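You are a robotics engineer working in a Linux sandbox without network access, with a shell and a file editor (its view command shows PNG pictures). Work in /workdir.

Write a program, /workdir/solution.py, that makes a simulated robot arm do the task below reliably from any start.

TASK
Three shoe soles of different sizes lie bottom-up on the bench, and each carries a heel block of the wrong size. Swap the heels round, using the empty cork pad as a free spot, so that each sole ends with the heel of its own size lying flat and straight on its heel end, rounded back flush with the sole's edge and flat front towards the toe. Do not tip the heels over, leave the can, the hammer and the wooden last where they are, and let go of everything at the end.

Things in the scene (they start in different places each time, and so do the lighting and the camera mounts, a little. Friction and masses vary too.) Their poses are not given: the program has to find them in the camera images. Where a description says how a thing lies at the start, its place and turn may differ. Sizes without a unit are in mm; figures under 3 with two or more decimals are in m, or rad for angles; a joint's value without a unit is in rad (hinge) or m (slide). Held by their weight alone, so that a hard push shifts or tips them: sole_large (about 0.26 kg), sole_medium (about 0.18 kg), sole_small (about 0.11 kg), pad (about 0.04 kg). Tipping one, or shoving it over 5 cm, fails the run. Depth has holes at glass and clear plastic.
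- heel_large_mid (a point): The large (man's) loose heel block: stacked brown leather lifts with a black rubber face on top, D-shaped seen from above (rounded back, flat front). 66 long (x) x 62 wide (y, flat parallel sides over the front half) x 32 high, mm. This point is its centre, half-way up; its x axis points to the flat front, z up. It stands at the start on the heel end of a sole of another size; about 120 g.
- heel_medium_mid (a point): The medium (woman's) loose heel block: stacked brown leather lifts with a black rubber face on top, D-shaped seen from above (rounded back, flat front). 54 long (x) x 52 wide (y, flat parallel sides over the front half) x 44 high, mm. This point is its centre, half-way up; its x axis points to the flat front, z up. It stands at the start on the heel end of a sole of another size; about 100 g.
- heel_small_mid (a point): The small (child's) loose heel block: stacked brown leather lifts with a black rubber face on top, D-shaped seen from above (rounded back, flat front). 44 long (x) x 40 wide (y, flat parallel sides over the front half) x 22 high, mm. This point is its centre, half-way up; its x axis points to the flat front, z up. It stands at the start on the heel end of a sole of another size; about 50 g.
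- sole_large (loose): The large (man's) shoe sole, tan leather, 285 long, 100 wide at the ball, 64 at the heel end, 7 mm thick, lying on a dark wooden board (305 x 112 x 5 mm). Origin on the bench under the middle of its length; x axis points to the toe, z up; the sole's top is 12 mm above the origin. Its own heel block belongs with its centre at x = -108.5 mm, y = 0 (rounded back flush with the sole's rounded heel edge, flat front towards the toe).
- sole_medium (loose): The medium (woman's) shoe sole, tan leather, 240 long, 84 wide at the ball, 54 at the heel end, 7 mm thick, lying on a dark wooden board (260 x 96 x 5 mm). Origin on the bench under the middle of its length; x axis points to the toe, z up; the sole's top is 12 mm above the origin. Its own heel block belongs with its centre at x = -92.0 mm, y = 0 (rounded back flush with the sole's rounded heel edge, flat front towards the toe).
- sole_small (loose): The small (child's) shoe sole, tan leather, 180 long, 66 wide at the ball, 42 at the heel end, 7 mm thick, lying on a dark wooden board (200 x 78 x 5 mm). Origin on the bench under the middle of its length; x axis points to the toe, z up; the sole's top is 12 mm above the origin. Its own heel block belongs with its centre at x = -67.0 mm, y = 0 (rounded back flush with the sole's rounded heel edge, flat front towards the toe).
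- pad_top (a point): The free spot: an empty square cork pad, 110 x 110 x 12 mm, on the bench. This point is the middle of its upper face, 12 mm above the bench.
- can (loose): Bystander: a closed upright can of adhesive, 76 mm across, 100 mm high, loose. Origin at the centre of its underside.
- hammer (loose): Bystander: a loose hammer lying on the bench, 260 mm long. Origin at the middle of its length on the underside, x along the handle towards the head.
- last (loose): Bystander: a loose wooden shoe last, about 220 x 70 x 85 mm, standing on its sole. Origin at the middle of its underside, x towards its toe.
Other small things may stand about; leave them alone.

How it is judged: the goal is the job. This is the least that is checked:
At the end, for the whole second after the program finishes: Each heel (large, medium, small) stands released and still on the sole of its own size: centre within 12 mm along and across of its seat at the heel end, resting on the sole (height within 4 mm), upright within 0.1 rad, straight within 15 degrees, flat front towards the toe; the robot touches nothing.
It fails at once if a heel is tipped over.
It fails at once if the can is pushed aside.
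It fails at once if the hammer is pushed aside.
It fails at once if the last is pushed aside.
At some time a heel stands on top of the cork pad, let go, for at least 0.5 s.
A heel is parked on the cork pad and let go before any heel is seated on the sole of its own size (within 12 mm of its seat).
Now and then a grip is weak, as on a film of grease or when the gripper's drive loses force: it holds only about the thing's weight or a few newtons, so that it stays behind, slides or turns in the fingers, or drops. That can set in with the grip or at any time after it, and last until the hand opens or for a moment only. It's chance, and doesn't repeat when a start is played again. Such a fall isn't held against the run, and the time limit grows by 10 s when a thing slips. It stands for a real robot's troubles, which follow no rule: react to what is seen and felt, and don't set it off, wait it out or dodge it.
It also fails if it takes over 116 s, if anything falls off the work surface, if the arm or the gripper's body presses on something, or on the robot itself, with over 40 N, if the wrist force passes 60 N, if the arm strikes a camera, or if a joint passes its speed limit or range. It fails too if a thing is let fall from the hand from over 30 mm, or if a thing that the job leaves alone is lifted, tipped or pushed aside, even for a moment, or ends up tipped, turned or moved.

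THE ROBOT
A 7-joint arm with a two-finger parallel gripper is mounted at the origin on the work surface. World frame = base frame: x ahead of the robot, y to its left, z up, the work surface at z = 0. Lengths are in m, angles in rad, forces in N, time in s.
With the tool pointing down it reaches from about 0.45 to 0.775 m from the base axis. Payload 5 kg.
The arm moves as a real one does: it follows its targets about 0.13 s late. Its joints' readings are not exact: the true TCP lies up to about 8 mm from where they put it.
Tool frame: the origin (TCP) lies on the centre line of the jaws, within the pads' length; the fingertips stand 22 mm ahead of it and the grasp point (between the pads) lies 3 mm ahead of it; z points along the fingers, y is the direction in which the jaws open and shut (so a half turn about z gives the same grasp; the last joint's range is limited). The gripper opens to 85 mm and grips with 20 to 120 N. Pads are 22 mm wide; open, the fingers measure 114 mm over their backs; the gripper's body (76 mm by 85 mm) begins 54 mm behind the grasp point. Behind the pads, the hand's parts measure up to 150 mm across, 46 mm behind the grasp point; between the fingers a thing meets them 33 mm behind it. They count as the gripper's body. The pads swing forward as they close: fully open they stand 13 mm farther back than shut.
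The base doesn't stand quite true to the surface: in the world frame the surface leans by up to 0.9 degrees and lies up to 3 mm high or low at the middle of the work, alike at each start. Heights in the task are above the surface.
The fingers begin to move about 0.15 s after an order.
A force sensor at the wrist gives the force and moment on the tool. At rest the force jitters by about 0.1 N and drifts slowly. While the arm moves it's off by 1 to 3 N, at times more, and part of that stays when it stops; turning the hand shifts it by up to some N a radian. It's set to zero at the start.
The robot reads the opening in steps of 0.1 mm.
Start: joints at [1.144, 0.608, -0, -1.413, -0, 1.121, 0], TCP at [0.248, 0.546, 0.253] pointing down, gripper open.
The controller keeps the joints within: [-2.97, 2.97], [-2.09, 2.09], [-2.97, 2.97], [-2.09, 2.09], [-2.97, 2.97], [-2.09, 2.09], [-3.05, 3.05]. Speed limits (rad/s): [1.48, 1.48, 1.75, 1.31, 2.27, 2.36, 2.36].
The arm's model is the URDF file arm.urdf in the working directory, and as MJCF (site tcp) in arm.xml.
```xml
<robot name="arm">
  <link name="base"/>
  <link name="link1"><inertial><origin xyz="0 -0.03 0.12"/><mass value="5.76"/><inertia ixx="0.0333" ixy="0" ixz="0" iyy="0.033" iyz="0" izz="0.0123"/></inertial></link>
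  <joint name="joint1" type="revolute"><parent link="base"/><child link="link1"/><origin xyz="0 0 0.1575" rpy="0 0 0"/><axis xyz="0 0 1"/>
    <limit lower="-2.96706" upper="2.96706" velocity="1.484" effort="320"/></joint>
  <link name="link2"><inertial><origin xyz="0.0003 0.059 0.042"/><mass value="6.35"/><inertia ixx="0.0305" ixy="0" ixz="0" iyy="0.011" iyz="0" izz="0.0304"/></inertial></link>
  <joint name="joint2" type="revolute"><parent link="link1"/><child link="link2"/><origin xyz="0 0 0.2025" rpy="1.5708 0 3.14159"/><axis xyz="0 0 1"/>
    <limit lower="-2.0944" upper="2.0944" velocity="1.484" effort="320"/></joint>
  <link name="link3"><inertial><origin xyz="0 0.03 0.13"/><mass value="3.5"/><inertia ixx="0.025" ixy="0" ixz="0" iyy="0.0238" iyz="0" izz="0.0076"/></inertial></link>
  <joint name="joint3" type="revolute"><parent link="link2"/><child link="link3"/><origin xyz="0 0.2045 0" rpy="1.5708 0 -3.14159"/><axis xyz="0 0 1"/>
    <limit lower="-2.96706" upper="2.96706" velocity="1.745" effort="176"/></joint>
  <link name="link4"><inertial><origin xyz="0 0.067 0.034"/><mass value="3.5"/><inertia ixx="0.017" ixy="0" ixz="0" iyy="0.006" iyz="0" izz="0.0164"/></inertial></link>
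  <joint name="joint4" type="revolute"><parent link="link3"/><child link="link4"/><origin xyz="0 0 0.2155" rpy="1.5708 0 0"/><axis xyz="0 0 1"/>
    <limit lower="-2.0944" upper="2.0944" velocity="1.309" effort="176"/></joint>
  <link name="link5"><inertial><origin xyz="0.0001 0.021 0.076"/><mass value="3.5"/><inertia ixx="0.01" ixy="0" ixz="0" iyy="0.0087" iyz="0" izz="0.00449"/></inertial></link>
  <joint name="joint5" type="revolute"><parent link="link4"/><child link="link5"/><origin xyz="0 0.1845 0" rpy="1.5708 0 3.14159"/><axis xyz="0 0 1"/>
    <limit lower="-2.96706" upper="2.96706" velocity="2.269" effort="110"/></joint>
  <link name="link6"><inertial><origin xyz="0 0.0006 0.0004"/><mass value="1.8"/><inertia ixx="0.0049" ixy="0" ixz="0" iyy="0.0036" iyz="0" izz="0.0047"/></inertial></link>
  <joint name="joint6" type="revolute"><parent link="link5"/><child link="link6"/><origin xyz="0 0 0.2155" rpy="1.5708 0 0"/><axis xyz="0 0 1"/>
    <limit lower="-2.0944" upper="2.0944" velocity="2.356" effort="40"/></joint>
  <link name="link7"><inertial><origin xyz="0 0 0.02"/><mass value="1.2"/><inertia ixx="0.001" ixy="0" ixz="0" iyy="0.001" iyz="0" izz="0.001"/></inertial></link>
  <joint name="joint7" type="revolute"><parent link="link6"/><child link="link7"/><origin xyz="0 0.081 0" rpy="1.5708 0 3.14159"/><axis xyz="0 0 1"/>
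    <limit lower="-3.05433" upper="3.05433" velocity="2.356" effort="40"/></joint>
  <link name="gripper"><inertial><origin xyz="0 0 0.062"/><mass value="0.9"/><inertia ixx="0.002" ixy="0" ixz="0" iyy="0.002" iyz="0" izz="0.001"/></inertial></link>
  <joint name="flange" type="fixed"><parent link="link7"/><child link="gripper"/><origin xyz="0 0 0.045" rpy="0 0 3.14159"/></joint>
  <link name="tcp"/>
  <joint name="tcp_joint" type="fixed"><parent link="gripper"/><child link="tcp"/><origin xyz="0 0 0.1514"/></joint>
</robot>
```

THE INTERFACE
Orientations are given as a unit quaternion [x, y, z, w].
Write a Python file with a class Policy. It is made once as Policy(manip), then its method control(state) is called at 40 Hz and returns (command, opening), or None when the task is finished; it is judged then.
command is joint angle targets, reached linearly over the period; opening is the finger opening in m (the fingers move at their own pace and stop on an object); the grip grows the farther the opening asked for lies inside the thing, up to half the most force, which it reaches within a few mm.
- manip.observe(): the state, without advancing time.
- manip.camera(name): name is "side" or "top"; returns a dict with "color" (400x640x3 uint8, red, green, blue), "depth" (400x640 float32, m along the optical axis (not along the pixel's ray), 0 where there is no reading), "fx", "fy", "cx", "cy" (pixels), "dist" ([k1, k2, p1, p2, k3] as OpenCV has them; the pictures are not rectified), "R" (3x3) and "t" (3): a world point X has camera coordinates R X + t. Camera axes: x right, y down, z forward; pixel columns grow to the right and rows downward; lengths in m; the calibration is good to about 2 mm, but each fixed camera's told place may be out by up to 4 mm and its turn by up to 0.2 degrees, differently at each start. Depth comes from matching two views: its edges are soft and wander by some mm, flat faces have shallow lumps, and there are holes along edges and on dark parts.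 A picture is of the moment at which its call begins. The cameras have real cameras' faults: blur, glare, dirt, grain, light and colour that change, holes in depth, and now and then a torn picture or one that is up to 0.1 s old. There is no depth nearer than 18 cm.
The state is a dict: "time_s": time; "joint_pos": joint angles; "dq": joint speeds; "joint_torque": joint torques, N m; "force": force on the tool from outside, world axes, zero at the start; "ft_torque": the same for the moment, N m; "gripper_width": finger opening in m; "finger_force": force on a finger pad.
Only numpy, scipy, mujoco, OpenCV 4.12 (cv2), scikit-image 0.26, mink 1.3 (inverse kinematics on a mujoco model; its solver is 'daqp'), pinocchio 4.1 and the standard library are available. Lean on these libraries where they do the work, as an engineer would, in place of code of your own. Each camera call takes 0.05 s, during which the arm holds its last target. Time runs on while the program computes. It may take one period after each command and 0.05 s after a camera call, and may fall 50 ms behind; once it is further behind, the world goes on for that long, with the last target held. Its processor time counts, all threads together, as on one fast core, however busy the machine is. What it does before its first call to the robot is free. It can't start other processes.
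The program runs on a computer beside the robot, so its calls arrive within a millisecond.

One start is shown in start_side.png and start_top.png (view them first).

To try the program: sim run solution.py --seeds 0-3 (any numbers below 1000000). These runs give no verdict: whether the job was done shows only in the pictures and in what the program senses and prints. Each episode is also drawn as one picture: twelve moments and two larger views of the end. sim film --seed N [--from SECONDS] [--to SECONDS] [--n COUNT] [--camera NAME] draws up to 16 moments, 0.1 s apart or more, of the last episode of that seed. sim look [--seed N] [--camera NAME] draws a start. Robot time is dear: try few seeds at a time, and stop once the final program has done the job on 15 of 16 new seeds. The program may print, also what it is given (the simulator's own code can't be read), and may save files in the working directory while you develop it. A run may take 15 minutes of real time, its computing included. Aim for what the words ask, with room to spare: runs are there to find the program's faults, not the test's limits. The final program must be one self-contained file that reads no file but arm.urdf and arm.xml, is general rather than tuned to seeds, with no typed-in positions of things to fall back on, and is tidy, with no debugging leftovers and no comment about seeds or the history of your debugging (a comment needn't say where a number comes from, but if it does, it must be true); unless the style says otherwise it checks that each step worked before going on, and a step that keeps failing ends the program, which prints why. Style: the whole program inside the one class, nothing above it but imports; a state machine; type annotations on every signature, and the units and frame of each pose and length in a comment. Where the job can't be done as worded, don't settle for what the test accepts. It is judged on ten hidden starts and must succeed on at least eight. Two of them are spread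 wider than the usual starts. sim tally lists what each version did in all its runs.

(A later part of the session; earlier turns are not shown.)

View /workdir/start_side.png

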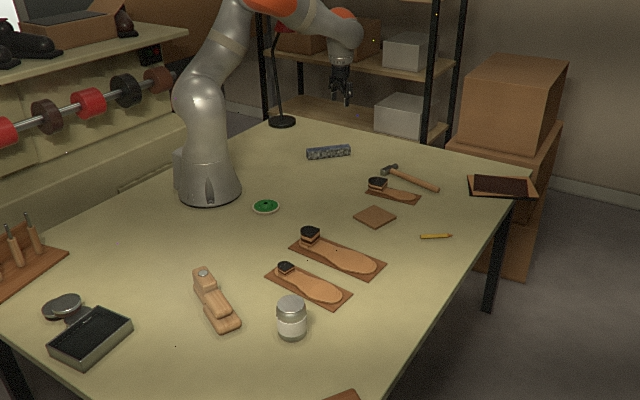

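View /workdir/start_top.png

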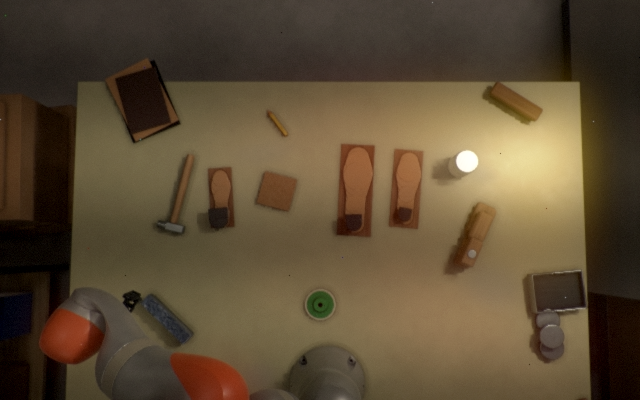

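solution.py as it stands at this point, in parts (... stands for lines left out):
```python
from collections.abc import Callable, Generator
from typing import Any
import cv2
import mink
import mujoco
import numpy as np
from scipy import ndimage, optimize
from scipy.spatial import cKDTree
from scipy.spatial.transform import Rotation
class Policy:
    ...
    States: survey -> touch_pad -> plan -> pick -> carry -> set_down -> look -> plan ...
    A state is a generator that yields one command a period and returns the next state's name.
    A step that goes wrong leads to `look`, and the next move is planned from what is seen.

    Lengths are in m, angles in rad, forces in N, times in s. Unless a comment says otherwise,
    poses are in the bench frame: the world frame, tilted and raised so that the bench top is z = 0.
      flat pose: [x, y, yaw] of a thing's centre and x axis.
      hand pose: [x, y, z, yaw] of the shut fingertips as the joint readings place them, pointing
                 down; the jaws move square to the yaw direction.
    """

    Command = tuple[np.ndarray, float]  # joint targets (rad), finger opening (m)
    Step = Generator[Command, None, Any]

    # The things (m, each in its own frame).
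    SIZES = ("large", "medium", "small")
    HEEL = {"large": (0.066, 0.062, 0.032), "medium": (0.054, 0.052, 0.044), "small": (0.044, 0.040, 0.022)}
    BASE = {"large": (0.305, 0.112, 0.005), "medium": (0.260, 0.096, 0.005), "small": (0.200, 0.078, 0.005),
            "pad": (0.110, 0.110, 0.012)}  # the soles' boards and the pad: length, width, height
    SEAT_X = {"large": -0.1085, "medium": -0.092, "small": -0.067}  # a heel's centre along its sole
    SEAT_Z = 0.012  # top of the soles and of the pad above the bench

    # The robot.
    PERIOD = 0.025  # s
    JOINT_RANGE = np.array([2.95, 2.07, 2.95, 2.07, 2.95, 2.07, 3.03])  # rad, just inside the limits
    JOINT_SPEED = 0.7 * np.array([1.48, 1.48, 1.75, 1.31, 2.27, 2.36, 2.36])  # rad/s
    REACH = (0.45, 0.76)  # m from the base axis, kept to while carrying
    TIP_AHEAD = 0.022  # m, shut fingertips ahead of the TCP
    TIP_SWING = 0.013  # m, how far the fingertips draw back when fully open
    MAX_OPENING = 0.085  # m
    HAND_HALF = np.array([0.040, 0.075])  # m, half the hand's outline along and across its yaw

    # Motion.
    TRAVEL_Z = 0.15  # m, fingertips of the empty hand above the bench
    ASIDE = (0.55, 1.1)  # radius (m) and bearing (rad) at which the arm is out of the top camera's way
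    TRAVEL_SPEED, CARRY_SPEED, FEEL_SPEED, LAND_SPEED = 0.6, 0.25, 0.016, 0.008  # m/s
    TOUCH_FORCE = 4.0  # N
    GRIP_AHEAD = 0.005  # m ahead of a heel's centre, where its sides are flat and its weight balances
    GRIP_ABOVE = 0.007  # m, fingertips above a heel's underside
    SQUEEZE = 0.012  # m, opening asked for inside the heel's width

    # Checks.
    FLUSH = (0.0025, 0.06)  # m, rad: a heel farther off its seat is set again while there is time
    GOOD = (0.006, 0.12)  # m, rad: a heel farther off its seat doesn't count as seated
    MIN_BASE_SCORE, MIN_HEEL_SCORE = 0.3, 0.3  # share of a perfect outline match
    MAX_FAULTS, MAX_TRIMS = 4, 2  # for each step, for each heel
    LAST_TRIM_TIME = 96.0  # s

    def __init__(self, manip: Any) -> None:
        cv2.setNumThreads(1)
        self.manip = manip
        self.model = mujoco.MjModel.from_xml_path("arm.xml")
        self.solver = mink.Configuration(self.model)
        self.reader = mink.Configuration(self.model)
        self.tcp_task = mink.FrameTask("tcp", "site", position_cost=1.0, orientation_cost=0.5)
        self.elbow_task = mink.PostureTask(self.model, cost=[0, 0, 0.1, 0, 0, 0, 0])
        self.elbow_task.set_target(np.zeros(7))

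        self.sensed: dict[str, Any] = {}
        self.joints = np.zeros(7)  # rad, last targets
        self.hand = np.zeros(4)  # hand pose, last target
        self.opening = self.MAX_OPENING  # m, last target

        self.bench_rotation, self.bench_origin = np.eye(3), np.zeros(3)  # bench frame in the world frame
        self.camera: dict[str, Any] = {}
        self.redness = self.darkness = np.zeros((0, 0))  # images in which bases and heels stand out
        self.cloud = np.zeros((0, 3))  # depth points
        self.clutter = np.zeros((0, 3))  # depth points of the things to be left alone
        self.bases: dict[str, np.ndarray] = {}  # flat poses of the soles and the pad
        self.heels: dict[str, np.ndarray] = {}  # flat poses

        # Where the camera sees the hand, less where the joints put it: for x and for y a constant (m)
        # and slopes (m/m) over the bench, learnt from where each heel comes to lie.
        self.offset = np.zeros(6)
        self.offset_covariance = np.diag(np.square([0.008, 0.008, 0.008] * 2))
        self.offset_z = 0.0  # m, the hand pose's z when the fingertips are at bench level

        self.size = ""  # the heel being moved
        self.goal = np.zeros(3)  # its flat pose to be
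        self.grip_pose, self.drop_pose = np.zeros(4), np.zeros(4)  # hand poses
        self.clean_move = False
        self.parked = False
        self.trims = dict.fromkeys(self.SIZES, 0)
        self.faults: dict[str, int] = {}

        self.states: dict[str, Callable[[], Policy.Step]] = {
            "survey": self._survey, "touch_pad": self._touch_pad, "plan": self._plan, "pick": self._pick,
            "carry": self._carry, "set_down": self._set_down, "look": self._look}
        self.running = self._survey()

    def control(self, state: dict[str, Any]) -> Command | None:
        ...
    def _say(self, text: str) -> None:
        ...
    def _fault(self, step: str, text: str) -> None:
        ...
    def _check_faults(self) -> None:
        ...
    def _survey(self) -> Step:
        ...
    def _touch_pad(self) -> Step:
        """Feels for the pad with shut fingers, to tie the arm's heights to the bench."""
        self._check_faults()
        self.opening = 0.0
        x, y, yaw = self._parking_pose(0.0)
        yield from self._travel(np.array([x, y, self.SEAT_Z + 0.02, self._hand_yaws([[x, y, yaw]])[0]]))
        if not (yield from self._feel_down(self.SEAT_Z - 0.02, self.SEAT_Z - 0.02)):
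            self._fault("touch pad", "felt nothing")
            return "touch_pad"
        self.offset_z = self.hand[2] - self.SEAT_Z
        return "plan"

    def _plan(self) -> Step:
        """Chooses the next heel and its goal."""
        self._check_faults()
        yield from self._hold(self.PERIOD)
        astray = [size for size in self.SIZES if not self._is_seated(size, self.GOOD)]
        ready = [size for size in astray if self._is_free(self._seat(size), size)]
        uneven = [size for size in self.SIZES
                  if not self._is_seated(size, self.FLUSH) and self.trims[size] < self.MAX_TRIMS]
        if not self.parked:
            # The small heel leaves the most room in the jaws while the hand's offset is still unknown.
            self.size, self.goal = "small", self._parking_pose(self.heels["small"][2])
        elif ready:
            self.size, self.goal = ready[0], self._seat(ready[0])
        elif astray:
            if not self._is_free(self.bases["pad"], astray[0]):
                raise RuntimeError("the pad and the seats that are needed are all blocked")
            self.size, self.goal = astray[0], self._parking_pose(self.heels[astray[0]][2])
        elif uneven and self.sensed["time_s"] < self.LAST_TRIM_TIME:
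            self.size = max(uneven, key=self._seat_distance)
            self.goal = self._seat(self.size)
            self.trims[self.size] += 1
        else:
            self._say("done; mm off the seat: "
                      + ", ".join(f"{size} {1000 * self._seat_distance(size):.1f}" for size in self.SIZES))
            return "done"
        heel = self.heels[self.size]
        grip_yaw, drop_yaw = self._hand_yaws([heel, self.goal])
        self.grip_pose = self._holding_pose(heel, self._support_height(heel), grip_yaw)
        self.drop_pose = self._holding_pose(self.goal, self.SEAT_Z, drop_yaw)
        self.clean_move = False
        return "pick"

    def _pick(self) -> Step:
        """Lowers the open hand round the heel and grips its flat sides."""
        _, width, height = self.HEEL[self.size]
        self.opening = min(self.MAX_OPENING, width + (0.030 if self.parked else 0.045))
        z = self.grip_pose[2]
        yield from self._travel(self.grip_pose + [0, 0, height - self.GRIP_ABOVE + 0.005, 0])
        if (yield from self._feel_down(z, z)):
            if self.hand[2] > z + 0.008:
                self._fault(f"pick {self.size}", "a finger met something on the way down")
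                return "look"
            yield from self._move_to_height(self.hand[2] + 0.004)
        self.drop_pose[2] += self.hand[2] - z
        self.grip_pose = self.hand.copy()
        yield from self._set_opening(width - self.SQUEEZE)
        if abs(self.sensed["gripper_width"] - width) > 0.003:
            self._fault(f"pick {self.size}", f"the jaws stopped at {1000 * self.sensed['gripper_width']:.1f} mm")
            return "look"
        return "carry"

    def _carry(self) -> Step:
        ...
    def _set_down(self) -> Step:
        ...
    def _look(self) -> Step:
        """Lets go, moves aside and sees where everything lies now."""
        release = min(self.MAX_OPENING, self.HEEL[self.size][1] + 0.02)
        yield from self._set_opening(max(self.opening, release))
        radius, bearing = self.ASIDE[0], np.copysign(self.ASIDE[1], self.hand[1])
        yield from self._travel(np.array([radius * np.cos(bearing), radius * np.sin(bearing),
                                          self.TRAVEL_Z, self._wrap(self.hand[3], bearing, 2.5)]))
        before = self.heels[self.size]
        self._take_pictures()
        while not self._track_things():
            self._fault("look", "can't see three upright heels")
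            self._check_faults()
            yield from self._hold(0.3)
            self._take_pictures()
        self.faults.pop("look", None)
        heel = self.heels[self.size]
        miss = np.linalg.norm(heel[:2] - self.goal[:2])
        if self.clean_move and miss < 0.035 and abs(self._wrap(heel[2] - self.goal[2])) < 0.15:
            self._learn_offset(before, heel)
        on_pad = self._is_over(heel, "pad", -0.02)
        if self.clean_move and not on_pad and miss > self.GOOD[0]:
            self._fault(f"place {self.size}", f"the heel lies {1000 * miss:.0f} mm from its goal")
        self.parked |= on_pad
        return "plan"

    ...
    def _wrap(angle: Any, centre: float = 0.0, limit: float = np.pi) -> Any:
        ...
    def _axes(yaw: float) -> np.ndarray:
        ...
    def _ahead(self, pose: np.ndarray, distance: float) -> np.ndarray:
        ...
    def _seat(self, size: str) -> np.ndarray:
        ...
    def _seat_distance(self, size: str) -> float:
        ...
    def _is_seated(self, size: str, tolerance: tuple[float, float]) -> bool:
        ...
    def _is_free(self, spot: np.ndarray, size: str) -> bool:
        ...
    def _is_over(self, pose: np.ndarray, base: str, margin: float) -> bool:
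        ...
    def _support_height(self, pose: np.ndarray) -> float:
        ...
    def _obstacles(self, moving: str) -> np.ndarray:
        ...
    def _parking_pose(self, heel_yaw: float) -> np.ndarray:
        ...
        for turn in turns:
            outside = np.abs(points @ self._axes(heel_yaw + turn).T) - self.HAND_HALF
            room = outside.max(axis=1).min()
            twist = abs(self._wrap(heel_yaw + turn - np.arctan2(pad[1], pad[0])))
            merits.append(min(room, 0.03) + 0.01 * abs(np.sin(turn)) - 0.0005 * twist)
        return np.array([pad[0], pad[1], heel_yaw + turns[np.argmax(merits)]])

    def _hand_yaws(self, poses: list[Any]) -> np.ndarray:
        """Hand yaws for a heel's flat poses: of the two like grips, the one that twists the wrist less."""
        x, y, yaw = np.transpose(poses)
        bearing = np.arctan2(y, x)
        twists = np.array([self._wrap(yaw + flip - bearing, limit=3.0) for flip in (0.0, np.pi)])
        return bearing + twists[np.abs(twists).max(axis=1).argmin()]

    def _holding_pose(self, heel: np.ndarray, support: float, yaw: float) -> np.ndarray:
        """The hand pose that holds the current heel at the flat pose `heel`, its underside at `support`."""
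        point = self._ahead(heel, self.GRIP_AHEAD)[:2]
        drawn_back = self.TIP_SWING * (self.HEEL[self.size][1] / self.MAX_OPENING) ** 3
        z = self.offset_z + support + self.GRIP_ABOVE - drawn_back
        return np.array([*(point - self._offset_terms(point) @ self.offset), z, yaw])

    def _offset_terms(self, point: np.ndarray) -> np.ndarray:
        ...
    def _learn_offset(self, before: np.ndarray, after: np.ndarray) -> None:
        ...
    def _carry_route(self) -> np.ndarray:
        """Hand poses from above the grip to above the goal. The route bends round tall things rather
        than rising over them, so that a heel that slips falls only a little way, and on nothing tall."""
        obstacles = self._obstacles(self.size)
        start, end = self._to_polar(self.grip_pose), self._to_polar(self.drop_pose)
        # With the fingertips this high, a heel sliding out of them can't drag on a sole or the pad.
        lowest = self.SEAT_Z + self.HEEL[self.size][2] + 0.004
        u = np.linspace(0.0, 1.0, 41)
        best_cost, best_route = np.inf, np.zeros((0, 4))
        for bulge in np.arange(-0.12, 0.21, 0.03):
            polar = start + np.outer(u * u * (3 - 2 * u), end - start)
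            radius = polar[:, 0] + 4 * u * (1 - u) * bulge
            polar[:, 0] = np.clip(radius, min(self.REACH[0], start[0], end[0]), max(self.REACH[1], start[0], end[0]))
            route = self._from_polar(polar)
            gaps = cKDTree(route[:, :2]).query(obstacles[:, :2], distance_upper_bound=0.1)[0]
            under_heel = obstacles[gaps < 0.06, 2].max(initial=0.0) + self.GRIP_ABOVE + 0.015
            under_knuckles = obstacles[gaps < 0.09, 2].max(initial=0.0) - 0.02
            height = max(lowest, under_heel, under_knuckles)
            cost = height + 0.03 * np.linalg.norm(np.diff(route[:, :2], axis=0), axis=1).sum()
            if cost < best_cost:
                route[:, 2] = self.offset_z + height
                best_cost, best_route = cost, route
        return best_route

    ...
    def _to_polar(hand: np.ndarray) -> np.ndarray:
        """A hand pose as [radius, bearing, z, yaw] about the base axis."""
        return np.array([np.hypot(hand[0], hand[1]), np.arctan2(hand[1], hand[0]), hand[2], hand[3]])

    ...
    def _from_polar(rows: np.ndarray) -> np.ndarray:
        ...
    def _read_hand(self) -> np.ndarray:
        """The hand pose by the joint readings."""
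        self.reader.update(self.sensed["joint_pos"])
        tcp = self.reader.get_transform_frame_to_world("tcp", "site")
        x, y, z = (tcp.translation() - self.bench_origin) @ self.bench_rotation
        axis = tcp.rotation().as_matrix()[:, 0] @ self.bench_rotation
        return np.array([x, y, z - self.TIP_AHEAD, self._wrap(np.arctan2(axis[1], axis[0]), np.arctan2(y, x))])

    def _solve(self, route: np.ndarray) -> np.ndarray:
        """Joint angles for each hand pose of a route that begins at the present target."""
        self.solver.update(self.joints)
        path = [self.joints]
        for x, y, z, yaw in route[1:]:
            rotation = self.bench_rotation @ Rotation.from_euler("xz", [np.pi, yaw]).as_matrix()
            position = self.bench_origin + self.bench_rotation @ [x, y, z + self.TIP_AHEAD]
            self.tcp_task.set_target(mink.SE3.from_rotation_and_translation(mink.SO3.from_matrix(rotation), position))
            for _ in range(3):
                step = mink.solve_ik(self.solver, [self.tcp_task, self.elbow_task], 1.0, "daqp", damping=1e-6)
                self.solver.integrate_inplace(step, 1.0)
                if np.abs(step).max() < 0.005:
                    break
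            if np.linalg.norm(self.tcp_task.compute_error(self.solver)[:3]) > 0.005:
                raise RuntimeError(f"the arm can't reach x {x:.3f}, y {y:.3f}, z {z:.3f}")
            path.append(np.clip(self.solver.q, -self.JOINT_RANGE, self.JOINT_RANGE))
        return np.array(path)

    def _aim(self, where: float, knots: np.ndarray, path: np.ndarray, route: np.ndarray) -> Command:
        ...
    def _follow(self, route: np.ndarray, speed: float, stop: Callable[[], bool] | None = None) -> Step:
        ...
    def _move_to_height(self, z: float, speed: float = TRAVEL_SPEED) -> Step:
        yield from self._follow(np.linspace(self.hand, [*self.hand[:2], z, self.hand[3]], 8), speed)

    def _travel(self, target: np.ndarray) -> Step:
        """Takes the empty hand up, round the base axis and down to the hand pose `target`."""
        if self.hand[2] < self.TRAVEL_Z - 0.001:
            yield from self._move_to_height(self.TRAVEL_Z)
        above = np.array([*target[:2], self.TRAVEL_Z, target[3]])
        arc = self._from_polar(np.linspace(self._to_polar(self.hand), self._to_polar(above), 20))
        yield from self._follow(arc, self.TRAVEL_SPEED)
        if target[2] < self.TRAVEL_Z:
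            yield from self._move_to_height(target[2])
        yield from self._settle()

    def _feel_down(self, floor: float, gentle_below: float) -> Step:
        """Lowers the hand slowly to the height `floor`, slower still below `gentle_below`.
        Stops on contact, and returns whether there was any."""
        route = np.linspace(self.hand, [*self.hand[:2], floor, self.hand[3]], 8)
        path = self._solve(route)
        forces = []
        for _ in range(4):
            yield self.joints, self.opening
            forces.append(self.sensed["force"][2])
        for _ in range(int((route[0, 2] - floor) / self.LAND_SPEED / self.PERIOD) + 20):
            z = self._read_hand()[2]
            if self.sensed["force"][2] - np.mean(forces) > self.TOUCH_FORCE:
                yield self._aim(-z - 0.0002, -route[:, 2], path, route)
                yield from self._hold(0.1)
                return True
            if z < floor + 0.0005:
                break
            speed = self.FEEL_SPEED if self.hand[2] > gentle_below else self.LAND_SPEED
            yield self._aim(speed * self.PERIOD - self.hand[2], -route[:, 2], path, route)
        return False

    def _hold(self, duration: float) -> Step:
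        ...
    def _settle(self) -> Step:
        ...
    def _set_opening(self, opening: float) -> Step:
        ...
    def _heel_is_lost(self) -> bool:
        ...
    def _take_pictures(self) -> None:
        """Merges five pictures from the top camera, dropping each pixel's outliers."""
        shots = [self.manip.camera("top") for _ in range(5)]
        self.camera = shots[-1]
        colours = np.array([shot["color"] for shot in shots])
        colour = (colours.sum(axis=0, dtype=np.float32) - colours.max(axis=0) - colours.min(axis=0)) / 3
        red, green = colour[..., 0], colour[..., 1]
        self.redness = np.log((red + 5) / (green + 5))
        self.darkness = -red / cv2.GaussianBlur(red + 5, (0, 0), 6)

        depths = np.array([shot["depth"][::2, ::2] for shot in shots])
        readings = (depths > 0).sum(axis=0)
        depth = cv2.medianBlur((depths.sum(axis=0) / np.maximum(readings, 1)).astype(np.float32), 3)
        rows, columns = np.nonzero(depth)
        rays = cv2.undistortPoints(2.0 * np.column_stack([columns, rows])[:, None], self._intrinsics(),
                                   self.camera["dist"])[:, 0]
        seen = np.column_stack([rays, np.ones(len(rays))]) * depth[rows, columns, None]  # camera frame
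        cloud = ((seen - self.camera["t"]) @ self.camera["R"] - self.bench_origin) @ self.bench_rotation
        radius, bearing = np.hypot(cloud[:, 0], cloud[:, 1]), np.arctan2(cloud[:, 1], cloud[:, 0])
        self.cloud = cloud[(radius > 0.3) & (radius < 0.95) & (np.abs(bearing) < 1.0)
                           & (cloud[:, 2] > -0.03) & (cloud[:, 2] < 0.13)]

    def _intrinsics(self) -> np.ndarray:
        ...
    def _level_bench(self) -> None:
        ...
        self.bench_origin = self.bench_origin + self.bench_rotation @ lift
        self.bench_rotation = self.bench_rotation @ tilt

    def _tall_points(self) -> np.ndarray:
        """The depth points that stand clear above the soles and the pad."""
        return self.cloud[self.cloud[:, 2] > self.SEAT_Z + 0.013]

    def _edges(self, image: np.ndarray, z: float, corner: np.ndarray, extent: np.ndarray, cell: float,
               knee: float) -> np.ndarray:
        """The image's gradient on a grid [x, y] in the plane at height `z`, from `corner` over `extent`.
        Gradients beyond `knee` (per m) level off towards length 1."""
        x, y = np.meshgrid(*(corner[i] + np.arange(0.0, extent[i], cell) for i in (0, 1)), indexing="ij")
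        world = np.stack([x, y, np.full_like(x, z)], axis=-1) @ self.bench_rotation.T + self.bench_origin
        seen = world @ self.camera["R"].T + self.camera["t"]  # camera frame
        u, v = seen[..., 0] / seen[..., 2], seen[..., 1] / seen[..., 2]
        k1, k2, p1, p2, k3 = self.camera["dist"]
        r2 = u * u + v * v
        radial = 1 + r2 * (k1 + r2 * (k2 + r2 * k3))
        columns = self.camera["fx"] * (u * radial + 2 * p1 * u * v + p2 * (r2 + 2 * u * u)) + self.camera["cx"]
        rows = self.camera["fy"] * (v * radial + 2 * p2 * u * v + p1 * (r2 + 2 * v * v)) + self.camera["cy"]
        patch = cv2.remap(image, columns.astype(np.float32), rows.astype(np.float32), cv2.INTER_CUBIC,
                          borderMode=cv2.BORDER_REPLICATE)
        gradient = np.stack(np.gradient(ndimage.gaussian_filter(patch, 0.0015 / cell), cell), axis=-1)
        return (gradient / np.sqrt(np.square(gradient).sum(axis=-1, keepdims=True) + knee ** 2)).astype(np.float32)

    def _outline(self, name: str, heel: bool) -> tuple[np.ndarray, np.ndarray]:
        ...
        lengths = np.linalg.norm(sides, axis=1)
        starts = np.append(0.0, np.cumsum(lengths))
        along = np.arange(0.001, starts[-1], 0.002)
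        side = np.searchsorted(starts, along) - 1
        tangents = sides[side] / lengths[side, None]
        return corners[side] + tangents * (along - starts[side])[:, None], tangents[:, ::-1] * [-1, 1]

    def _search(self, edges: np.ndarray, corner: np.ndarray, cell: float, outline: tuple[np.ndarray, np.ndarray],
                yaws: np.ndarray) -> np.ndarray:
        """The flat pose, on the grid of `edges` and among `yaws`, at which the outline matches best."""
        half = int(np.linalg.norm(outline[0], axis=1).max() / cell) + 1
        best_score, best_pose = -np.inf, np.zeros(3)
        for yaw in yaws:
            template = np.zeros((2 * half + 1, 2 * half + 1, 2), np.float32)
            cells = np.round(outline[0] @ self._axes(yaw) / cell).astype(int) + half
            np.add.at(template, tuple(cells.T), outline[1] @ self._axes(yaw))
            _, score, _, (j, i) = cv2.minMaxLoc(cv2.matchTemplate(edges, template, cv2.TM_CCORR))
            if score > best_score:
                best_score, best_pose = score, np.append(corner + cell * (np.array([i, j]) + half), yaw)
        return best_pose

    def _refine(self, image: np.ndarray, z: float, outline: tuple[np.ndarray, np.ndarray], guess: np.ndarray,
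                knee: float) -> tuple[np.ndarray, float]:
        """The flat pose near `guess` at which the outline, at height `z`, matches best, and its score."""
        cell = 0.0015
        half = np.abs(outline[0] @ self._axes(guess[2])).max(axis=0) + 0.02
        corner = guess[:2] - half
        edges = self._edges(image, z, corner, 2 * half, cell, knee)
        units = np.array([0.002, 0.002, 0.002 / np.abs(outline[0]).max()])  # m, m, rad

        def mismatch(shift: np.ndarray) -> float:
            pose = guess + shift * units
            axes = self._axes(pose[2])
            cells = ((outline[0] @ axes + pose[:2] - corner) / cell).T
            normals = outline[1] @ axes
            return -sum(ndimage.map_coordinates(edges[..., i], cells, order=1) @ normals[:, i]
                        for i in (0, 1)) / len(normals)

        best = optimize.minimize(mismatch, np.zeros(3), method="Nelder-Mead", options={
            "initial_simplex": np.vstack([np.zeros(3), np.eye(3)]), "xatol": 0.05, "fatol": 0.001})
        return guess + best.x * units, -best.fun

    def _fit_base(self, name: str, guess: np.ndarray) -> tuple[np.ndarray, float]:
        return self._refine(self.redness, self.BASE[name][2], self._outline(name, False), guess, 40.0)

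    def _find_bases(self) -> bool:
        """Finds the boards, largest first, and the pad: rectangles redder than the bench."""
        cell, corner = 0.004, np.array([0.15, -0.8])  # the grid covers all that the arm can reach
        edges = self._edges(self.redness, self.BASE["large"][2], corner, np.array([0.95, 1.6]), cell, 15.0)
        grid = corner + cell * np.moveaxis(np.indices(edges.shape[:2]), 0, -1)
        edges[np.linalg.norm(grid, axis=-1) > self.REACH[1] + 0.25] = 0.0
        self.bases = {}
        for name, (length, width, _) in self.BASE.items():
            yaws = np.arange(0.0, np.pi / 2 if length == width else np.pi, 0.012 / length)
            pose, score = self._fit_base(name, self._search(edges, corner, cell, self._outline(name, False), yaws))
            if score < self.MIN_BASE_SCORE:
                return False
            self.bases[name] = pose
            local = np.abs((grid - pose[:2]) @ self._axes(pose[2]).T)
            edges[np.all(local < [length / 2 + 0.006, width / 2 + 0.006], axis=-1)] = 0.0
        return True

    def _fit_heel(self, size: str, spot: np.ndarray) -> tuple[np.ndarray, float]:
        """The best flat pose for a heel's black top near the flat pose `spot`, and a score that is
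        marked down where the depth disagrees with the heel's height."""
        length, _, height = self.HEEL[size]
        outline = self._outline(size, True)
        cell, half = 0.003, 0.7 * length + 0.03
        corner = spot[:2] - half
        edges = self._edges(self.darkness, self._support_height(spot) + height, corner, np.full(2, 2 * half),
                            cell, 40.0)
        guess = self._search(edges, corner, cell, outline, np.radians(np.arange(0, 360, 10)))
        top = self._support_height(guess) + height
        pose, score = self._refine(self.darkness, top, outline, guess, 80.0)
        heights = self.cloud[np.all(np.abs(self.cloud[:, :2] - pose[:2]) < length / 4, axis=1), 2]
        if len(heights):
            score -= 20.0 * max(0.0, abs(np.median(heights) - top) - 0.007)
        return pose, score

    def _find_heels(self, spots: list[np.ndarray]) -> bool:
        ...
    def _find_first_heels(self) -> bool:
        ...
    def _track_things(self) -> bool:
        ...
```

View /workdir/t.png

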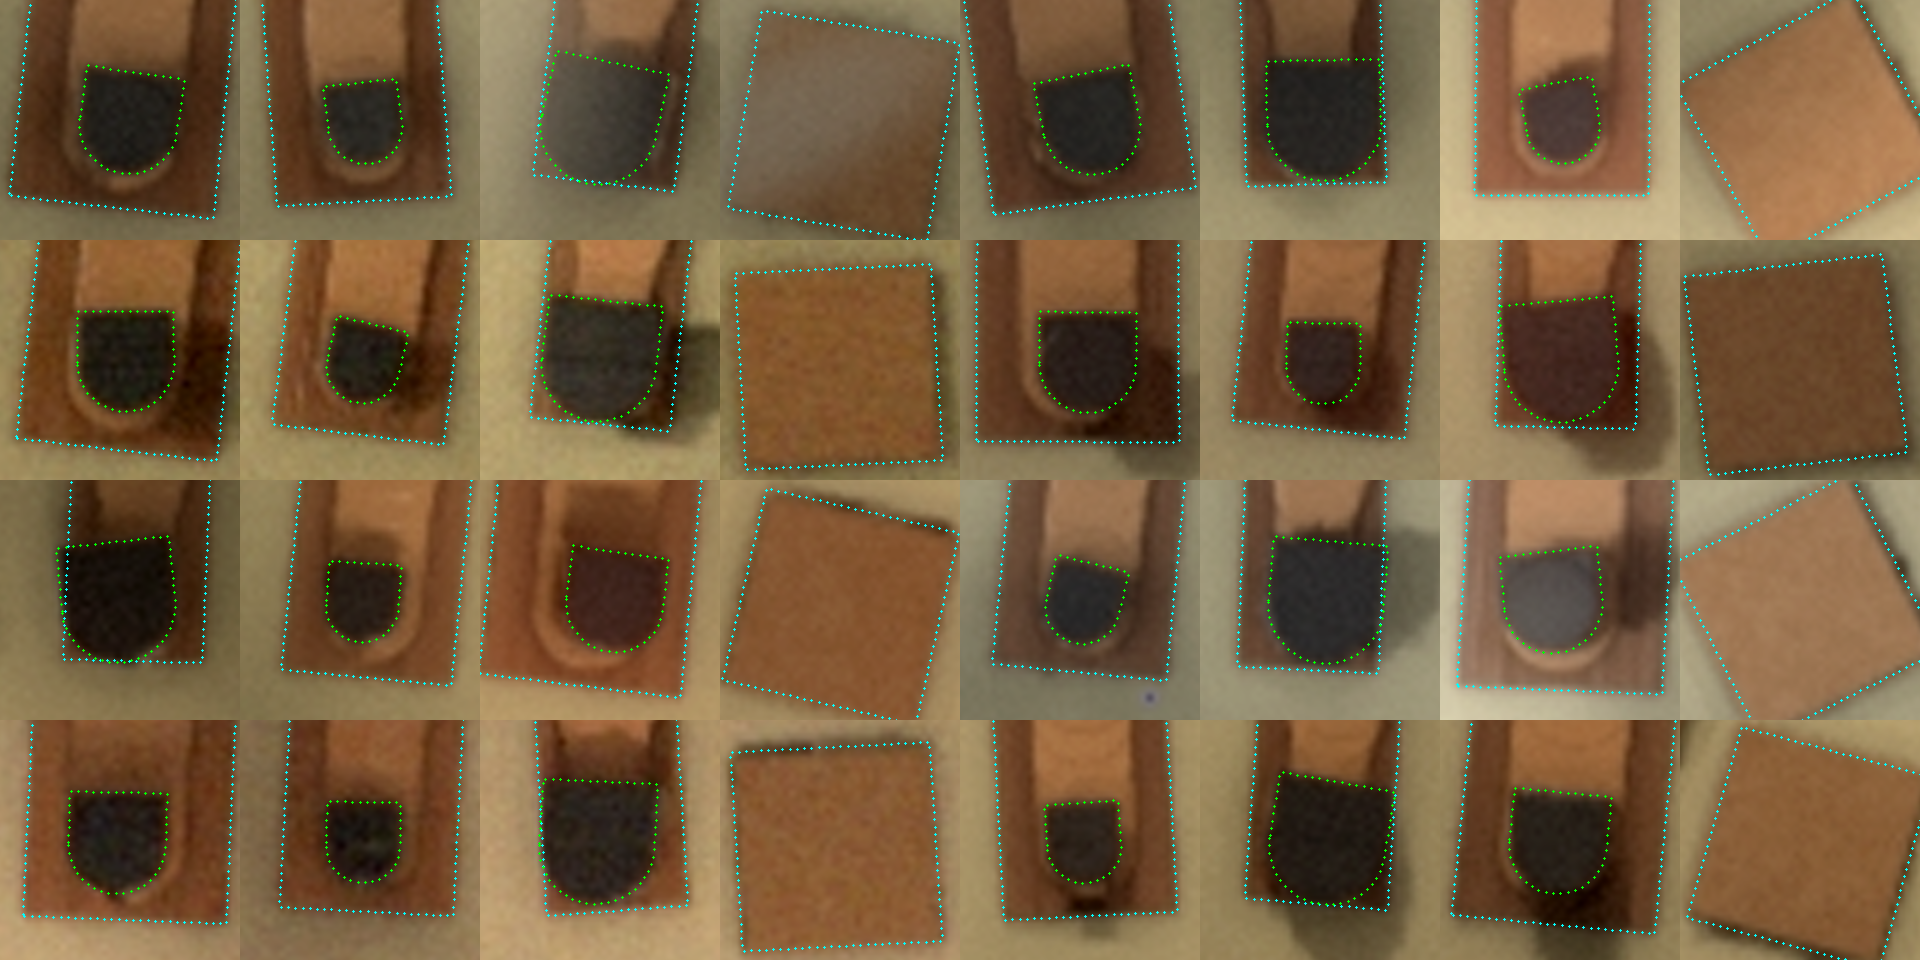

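```bash
cd /workdir; cat > ed.py <<'E'
import re
s=open('solution.py').read()
def R(a,b):
    global s
    assert s.count(a)==1,(a,s.count(a)); s=s.replace(a,b)
R('''      hand pose: [x, y, z, yaw] of the shut fingertips as the joint readings place them, pointing
                 down; the jaws move square to the yaw direction.''','''      hand pose: [x, y, z, yaw, lean] of the shut fingertips as the joint readings place them. The jaws
                 move square to the yaw direction; the wrist leans that way from straight above.''')
R("2.95, 2.07, 2.95, 2.07, 2.95, 2.07","2.95, 2.08, 2.95, 2.08, 2.95, 2.08")
R('''    TIP_AHEAD = 0.022''','''    WRIST_REACH = (0.425, 0.78)  # m from the base axis that the wrist's centre can be
    WRIST_BEHIND = 0.30  # m, wrist's centre behind the fingertips
    PAD_HALF = 0.011  # m, half a finger pad's width
    TIP_AHEAD = 0.022''')
R("self.hand = np.zeros(4)","self.hand = np.zeros(5)")
R("np.zeros(4), np.zeros(4)","np.zeros(5), np.zeros(5)")
R("np.zeros((0, 4))","np.zeros((0, 5))")
R('''        x, y, yaw = self._parking_pose(0.0)
        yield from self._travel(np.array([x, y, self.SEAT_Z + 0.02, self._hand_yaws([[x, y, yaw]])[0]]))
''','''        spot = self._parking_pose(0.0)
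        (yaw,), lean = self._hand_angles([spot])
        yield from self._travel(np.array([*spot[:2], self.SEAT_Z + 0.02, yaw, lean]))
''')
R("self.offset_z = self.hand[2] - self.SEAT_Z","self.offset_z = self.hand[2] - self.SEAT_Z - self.PAD_HALF * abs(lean)")
R("grip_yaw, drop_yaw = self._hand_yaws(","(grip_yaw, drop_yaw), lean = self._hand_angles(")
R("(heel), grip_yaw)","(heel), grip_yaw, lean)")
R("self.SEAT_Z, drop_yaw)","self.SEAT_Z, drop_yaw, lean)")
R("+ 0.005, 0])","+ 0.007, 0, 0])")
R("bearing, 2.5)]))","bearing, 2.5), 0.0]))")
R('''    def _hand_yaws(self, poses: list[Any]) -> np.ndarray:
        """Hand yaws for a heel's flat poses: of the two like grips, the one that twists the wrist less."""
''','''    def _hand_angles(self, poses: list[np.ndarray]) -> tuple[np.ndarray, float]:
        """The hand's yaws at a heel's flat poses, for the one of the two like grips that twists the wrist
        less, and the least lean that brings all of them within reach."""
''')
R('''        return bearing + twists[np.abs(twists).max(axis=1).argmin()]
''','''        twist = twists[np.abs(twists).max(axis=1).argmin()]
        for lean in sorted(np.radians(np.arange(-20, 21)), key=abs):
            wrist = np.abs(np.hypot(x, y) + self.WRIST_BEHIND * np.sin(lean) * np.exp(1j * twist))
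            if wrist.min() > self.WRIST_REACH[0] + 0.015 and wrist.max() < self.WRIST_REACH[1]:
                return bearing + twist, lean
        raise RuntimeError(f"the arm can't reach x {x.round(3)}, y {y.round(3)}")
''')
R("WRIST_REACH[0] + 0.015","WRIST_REACH[0]")
R("WRIST_REACH = (0.425, 0.78)  # m from the base axis that the wrist's centre can be","WRIST_REACH = (0.435, 0.78)  # m from the base axis, for the wrist's centre, with room to spare")
R("support: float, yaw: float)","support: float, yaw: float, lean: float)")
R("self.GRIP_ABOVE - drawn_back","self.GRIP_ABOVE - drawn_back + self.PAD_HALF * abs(lean)")
R("self.offset), z, yaw])","self.offset), z, yaw, lean])")
R('''            radius = polar[:, 0] + 4 * u * (1 - u) * bulge
            polar[:, 0] = np.clip(radius, min(self.REACH[0], start[0], end[0]), max(self.REACH[1], start[0], end[0]))
''','''            direct = polar[:, 0]
            polar[:, 0] = np.clip(direct + 4 * u * (1 - u) * bulge,
                                  np.minimum(direct, self.REACH[0]), np.maximum(direct, self.REACH[1]))
''')
R("REACH = (0.45, 0.76)","REACH = (0.45, 0.72)")
R("self.REACH[1] + 0.25","self.WRIST_REACH[1] + 0.25")
R("[radius, bearing, z, yaw]","[radius, bearing, z, yaw, lean]")
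R("hand[0]), hand[2], hand[3]])","hand[0]), *hand[2:]])")
R('''        x, y, z = (tcp.translation() - self.bench_origin) @ self.bench_rotation
        axis = tcp.rotation().as_matrix()[:, 0] @ self.bench_rotation
        return np.array([x, y, z - self.TIP_AHEAD, self._wrap(np.arctan2(axis[1], axis[0]), np.arctan2(y, x))])
''','''        x, y, z = (tcp.apply(np.array([0.0, 0.0, self.TIP_AHEAD])) - self.bench_origin) @ self.bench_rotation
        axis = tcp.rotation().as_matrix()[:, 0] @ self.bench_rotation
        return np.array([x, y, z, self._wrap(np.arctan2(axis[1], axis[0]), np.arctan2(y, x)), -np.arcsin(axis[2])])
''')
R("for x, y, z, yaw in route","for x, y, z, yaw, lean in route")
R('"xz", [np.pi, yaw]','"xyz", [np.pi, lean, yaw]')
R("@ [x, y, z + self.TIP_AHEAD]","@ [x, y, z] - self.TIP_AHEAD * rotation[:, 2]")
R("z, self.hand[3]], 8)","z, *self.hand[3:]], 8)")
R("floor, self.hand[3]], 8)","floor, *self.hand[3:]], 8)")
R("self.TRAVEL_Z, target[3]]","self.TRAVEL_Z, *target[3:]]")
R('''        red, green = colour[..., 0], colour[..., 1]
''','''        red, green, blue = cv2.split(colour)
''')
R("self.darkness = -red / cv2.GaussianBlur(red + 5, (0, 0), 6)","# Taking away some blue takes away most of the glare on the black rubber.\n        self.darkness = (0.5 * blue - red) / cv2.GaussianBlur(red + 5, (0, 0), 10)")
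R('''cell: float,
               knee: float) -> np.ndarray:''','''cell: float,
               faint: float) -> np.ndarray:''')
R('''        Gradients beyond `knee` (per m) level off towards length 1."""''','''        It is scaled so that the stronger edges in it level off towards length 1, unless they are below
        `faint` (per m)."""''')
R('''        return (gradient / np.sqrt(np.square(gradient).sum(axis=-1, keepdims=True) + knee ** 2)).astype(np.float32)''',
'''        strength = np.linalg.norm(gradient, axis=-1, keepdims=True)
        return (gradient / np.hypot(strength, max(faint, np.percentile(strength, 85)))).astype(np.float32)''')
R('''guess: np.ndarray,
                knee: float) -> tuple''','''guess: np.ndarray
                ) -> tuple''')
R("2 * half, cell, knee)","2 * half, cell)")
R("guess, 40.0)","guess)");R("guess, 80.0)","guess)");R("cell, 15.0)","cell)")
R(''', np.full(2, 2 * half),
                            cell, 40.0)''',", np.full(2, 2 * half), cell)")
R(''', cell: float,
               faint: float) -> np.ndarray:''',", cell: float) -> np.ndarray:")
R('''level off towards length 1, unless they are below
        `faint` (per m)."""''','''level off towards length 1, whatever the light."""''')
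R("max(faint,","max(self.FAINT_EDGE,")
R("    MAX_FAULTS,","    FAINT_EDGE = 12.0  # relative change in the image per m, below which an edge counts little\n    MAX_FAULTS,")
open('solution.py','w').write(s)
E
python ed.py; OMP_NUM_THREADS=1 python off.py data/s?.pkl
cat > devtail.py <<'E'

import pickle, time
_Base=Policy
class Policy(_Base):
    def __init__(s,m):
        super().__init__(m); s.log=[]; s.looks=[]; s.tag=None
        outer=s
        class W:
            def camera(w,n):
                c=m.camera(n); outer.buf=(getattr(outer,'buf',[])+[c])[-5:]; return c
        s.manip=W(); s.raw=m
        np.set_printoptions(precision=1,suppress=True,linewidth=200)
    def _dump(s,ok):
        if s.tag is None: s.tag='%d'%(abs(s.camera['t'][0])*1e7); print('tag',s.tag)
        pickle.dump({'top':s.buf,'state':s.sensed,'heels':s.heels,'bases':s.bases,'goal':s.goal},open(f'data/r_{s.tag}_{len(s.looks)}.pkl','wb')); s.looks.append(1)
    def _find_first_heels(s):
        r=super()._find_first_heels(); s._dump(r)
        print({k:[(v[:2]*1000).round().tolist(),round(np.degrees(s._wrap(v[2])))] for k,v in s.bases.items()}, {k:[b for b in s.SIZES if s._is_over(h,b,0)] for k,h in s.heels.items()})
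        return r
    def _track_things(s):
        old={k:v.copy() for k,v in s.bases.items()}
        r=super()._track_things(); s._dump(r); h=s.heels[s.size]
        s._say(f"  {s.size} miss {s._axes(s.goal[2])@(h-s.goal)[:2]*1000} {np.degrees(s._wrap(h[2]-s.goal[2])):.1f}deg off {s.offset*1000} oz {s.offset_z*1000:.1f} lean {np.degrees(s.drop_pose[4]):.0f} basemove {max(np.linalg.norm((old[k]-s.bases[k])[:2]) for k in old)*1000:.1f} {getattr(s,'note','')}")
        return r
    def _set_down(s):
        hz=s.hand[2]-s.offset_z
        r=yield from super()._set_down()
        s.note=f"land {1000*(s.hand[2]-s.drop_pose[2]):.1f} w {s.sensed['gripper_width']*1000:.1f} ff {s.sensed['finger_force']:.0f} carryz {hz*1000:.0f}"
        return r
    def control(s,st):
        r=super().control(st)
        s.log.append([st['time_s'],*s.hand,*st['force'],st['gripper_width'],st['finger_force'],s.opening])
        if r is None: np.save(f'data/log_{s.tag}.npy',s.log)
        return r
E
cat solution.py devtail.py > dev.py
```

```text
data/s0.pkl True True [0.033 1.977 0.576] [0.879 0.836 0.743 0.735]
[[-0.177  0.412  0.325 -0.233 -0.215  0.771]
 [-0.397  0.829  0.154 -0.444 -0.502  0.325]
 [-0.081  0.169  0.796  0.006 -0.068  0.463]]
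   medium [ 0.439 -0.174  6.126] on large [1.109 1.047] -2.2 -6.8
   small [ 0.504 -0.363  0.105] on medium [3.227 3.256] 3.1 2.9
   large [0.463 0.272 6.082] on small [-0.667 -0.362] -4.7 -6.8
data/s1.pkl True True [0.031 1.973 0.609] [0.876 0.855 0.763 0.869]
[[ 0.58  -0.168  0.242 -0.261  0.802 -0.186]
 [ 0.84  -0.423  0.304 -0.521  0.407 -0.545]
 [ 0.319  0.025  0.786 -0.049  0.365 -0.09 ]]
   medium [ 0.356 -0.237  0.155] on large [-0.042  3.8  ] 2.7 6.2
   large [ 0.576 -0.051 -0.012] on small [-1.832 -3.514] -1.3 0.6
   small [0.42  0.16  0.191] on medium [ 1.262 -2.907] 12.1 -1.2
data/s2.pkl True True [0.033 1.919 0.546] [0.849 0.822 0.804 0.824]
[[-0.158  0.378 -0.346  0.391 -0.272  0.754]
 [-0.36   0.826 -0.583  0.288 -0.582  0.424]
 [ 0.02   0.127 -0.125  0.831  0.005  0.428]]
   small [0.564 0.086 6.071] on medium [-0.837  0.671] -6.1 -6.0
   medium [ 0.49  -0.047  0.024] on large [2.553 2.442] 7.0 -5.6
   large [0.567 0.29  6.192] on small [-1.056 -2.154] -0.3 -4.9
data/s3.pkl True True [0.03  1.774 0.545] [0.829 0.849 0.815 0.871]
[[ 0.445 -0.258 -0.306  0.247  0.673 -0.221]
 [ 0.744 -0.455 -0.522  0.033  0.345 -0.444]
 [ 0.196 -0.032 -0.062  0.735  0.434 -0.091]]
   medium [ 0.462 -0.13   0.003] on large [-1.096 -0.858] -0.8 1.0
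   small [ 0.42  0.04 -0.02] on medium [-1.208  1.039] 3.6 -4.7
   large [0.509 0.204 0.108] on small [ 1.408 -1.045] 6.2 0.0
data/s4.pkl True True [0.029 1.447 0.414] [0.896 0.875 0.793 0.877]
[[-0.183  0.51  -0.204  0.402 -0.21   0.874]
 [-0.389  0.798 -0.548  0.248 -0.34   0.408]
 [ 0.096  0.166 -0.005  0.817  0.154  0.371]]
   large [0.481 0.359 0.12 ] on small [-2.363  0.754] 7.7 -0.8
   small [0.617 0.118 6.193] on medium [0.052 4.117] -0.5 -4.7
   medium [ 0.441 -0.384  6.15 ] on large [ 1.548 -3.204] -1.6 -6.0
data/s5.pkl True True [0.022 1.324 0.385] [0.877 0.858 0.766 0.846]
[[-0.241  0.506 -0.219  0.171 -0.116  0.76 ]
 [-0.469  0.744 -0.484  0.045 -0.378  0.341]
 [-0.031  0.25  -0.053  0.824  0.022  0.428]]
   small [ 0.43  -0.015  5.995] on medium [-1.126  2.457] -10.1 -6.4
   large [ 0.507 -0.169 -0.095] on small [ 1.871 -3.557] -1.9 -3.6
   medium [0.448 0.379 0.102] on large [ 2.8   -4.799] 8.9 -3.1
data/s6.pkl True True [0.028 1.35  0.379] [0.869 0.848 0.815 0.839]
[[-0.236  0.482 -0.218  0.169  0.827 -0.175]
 [-0.523  0.829 -0.484  0.175  0.429 -0.49 ]
 [-0.07   0.202 -0.042  0.807  0.32   0.029]]
   medium [ 0.455  0.192 -0.01 ] on large [-2.359 -0.318] 1.0 -1.6
   large [ 0.469  0.372 -0.03 ] on small [ 3.525 -0.091] -6.6 4.9
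   small [ 0.552  0.028 -0.025] on medium [-2.312  2.721] 0.8 -2.3
data/s7.pkl True True [0.026 1.356 0.515] [0.869 0.872 0.816 0.864]
[[-0.147  0.504  0.192 -0.176 -0.273  0.787]
 [-0.401  0.701  0.036 -0.453 -0.559  0.257]
 [-0.005  0.192  0.795  0.11  -0.07   0.433]]
   small [ 0.593 -0.068  0.097] on medium [-0.39  2.95] 1.1 4.5
   large [ 0.422 -0.298  6.139] on small [0.075 3.181] -5.2 -3.1
   medium [0.414 0.174 6.199] on large [ 1.389 -3.033] -1.2 -3.7
```

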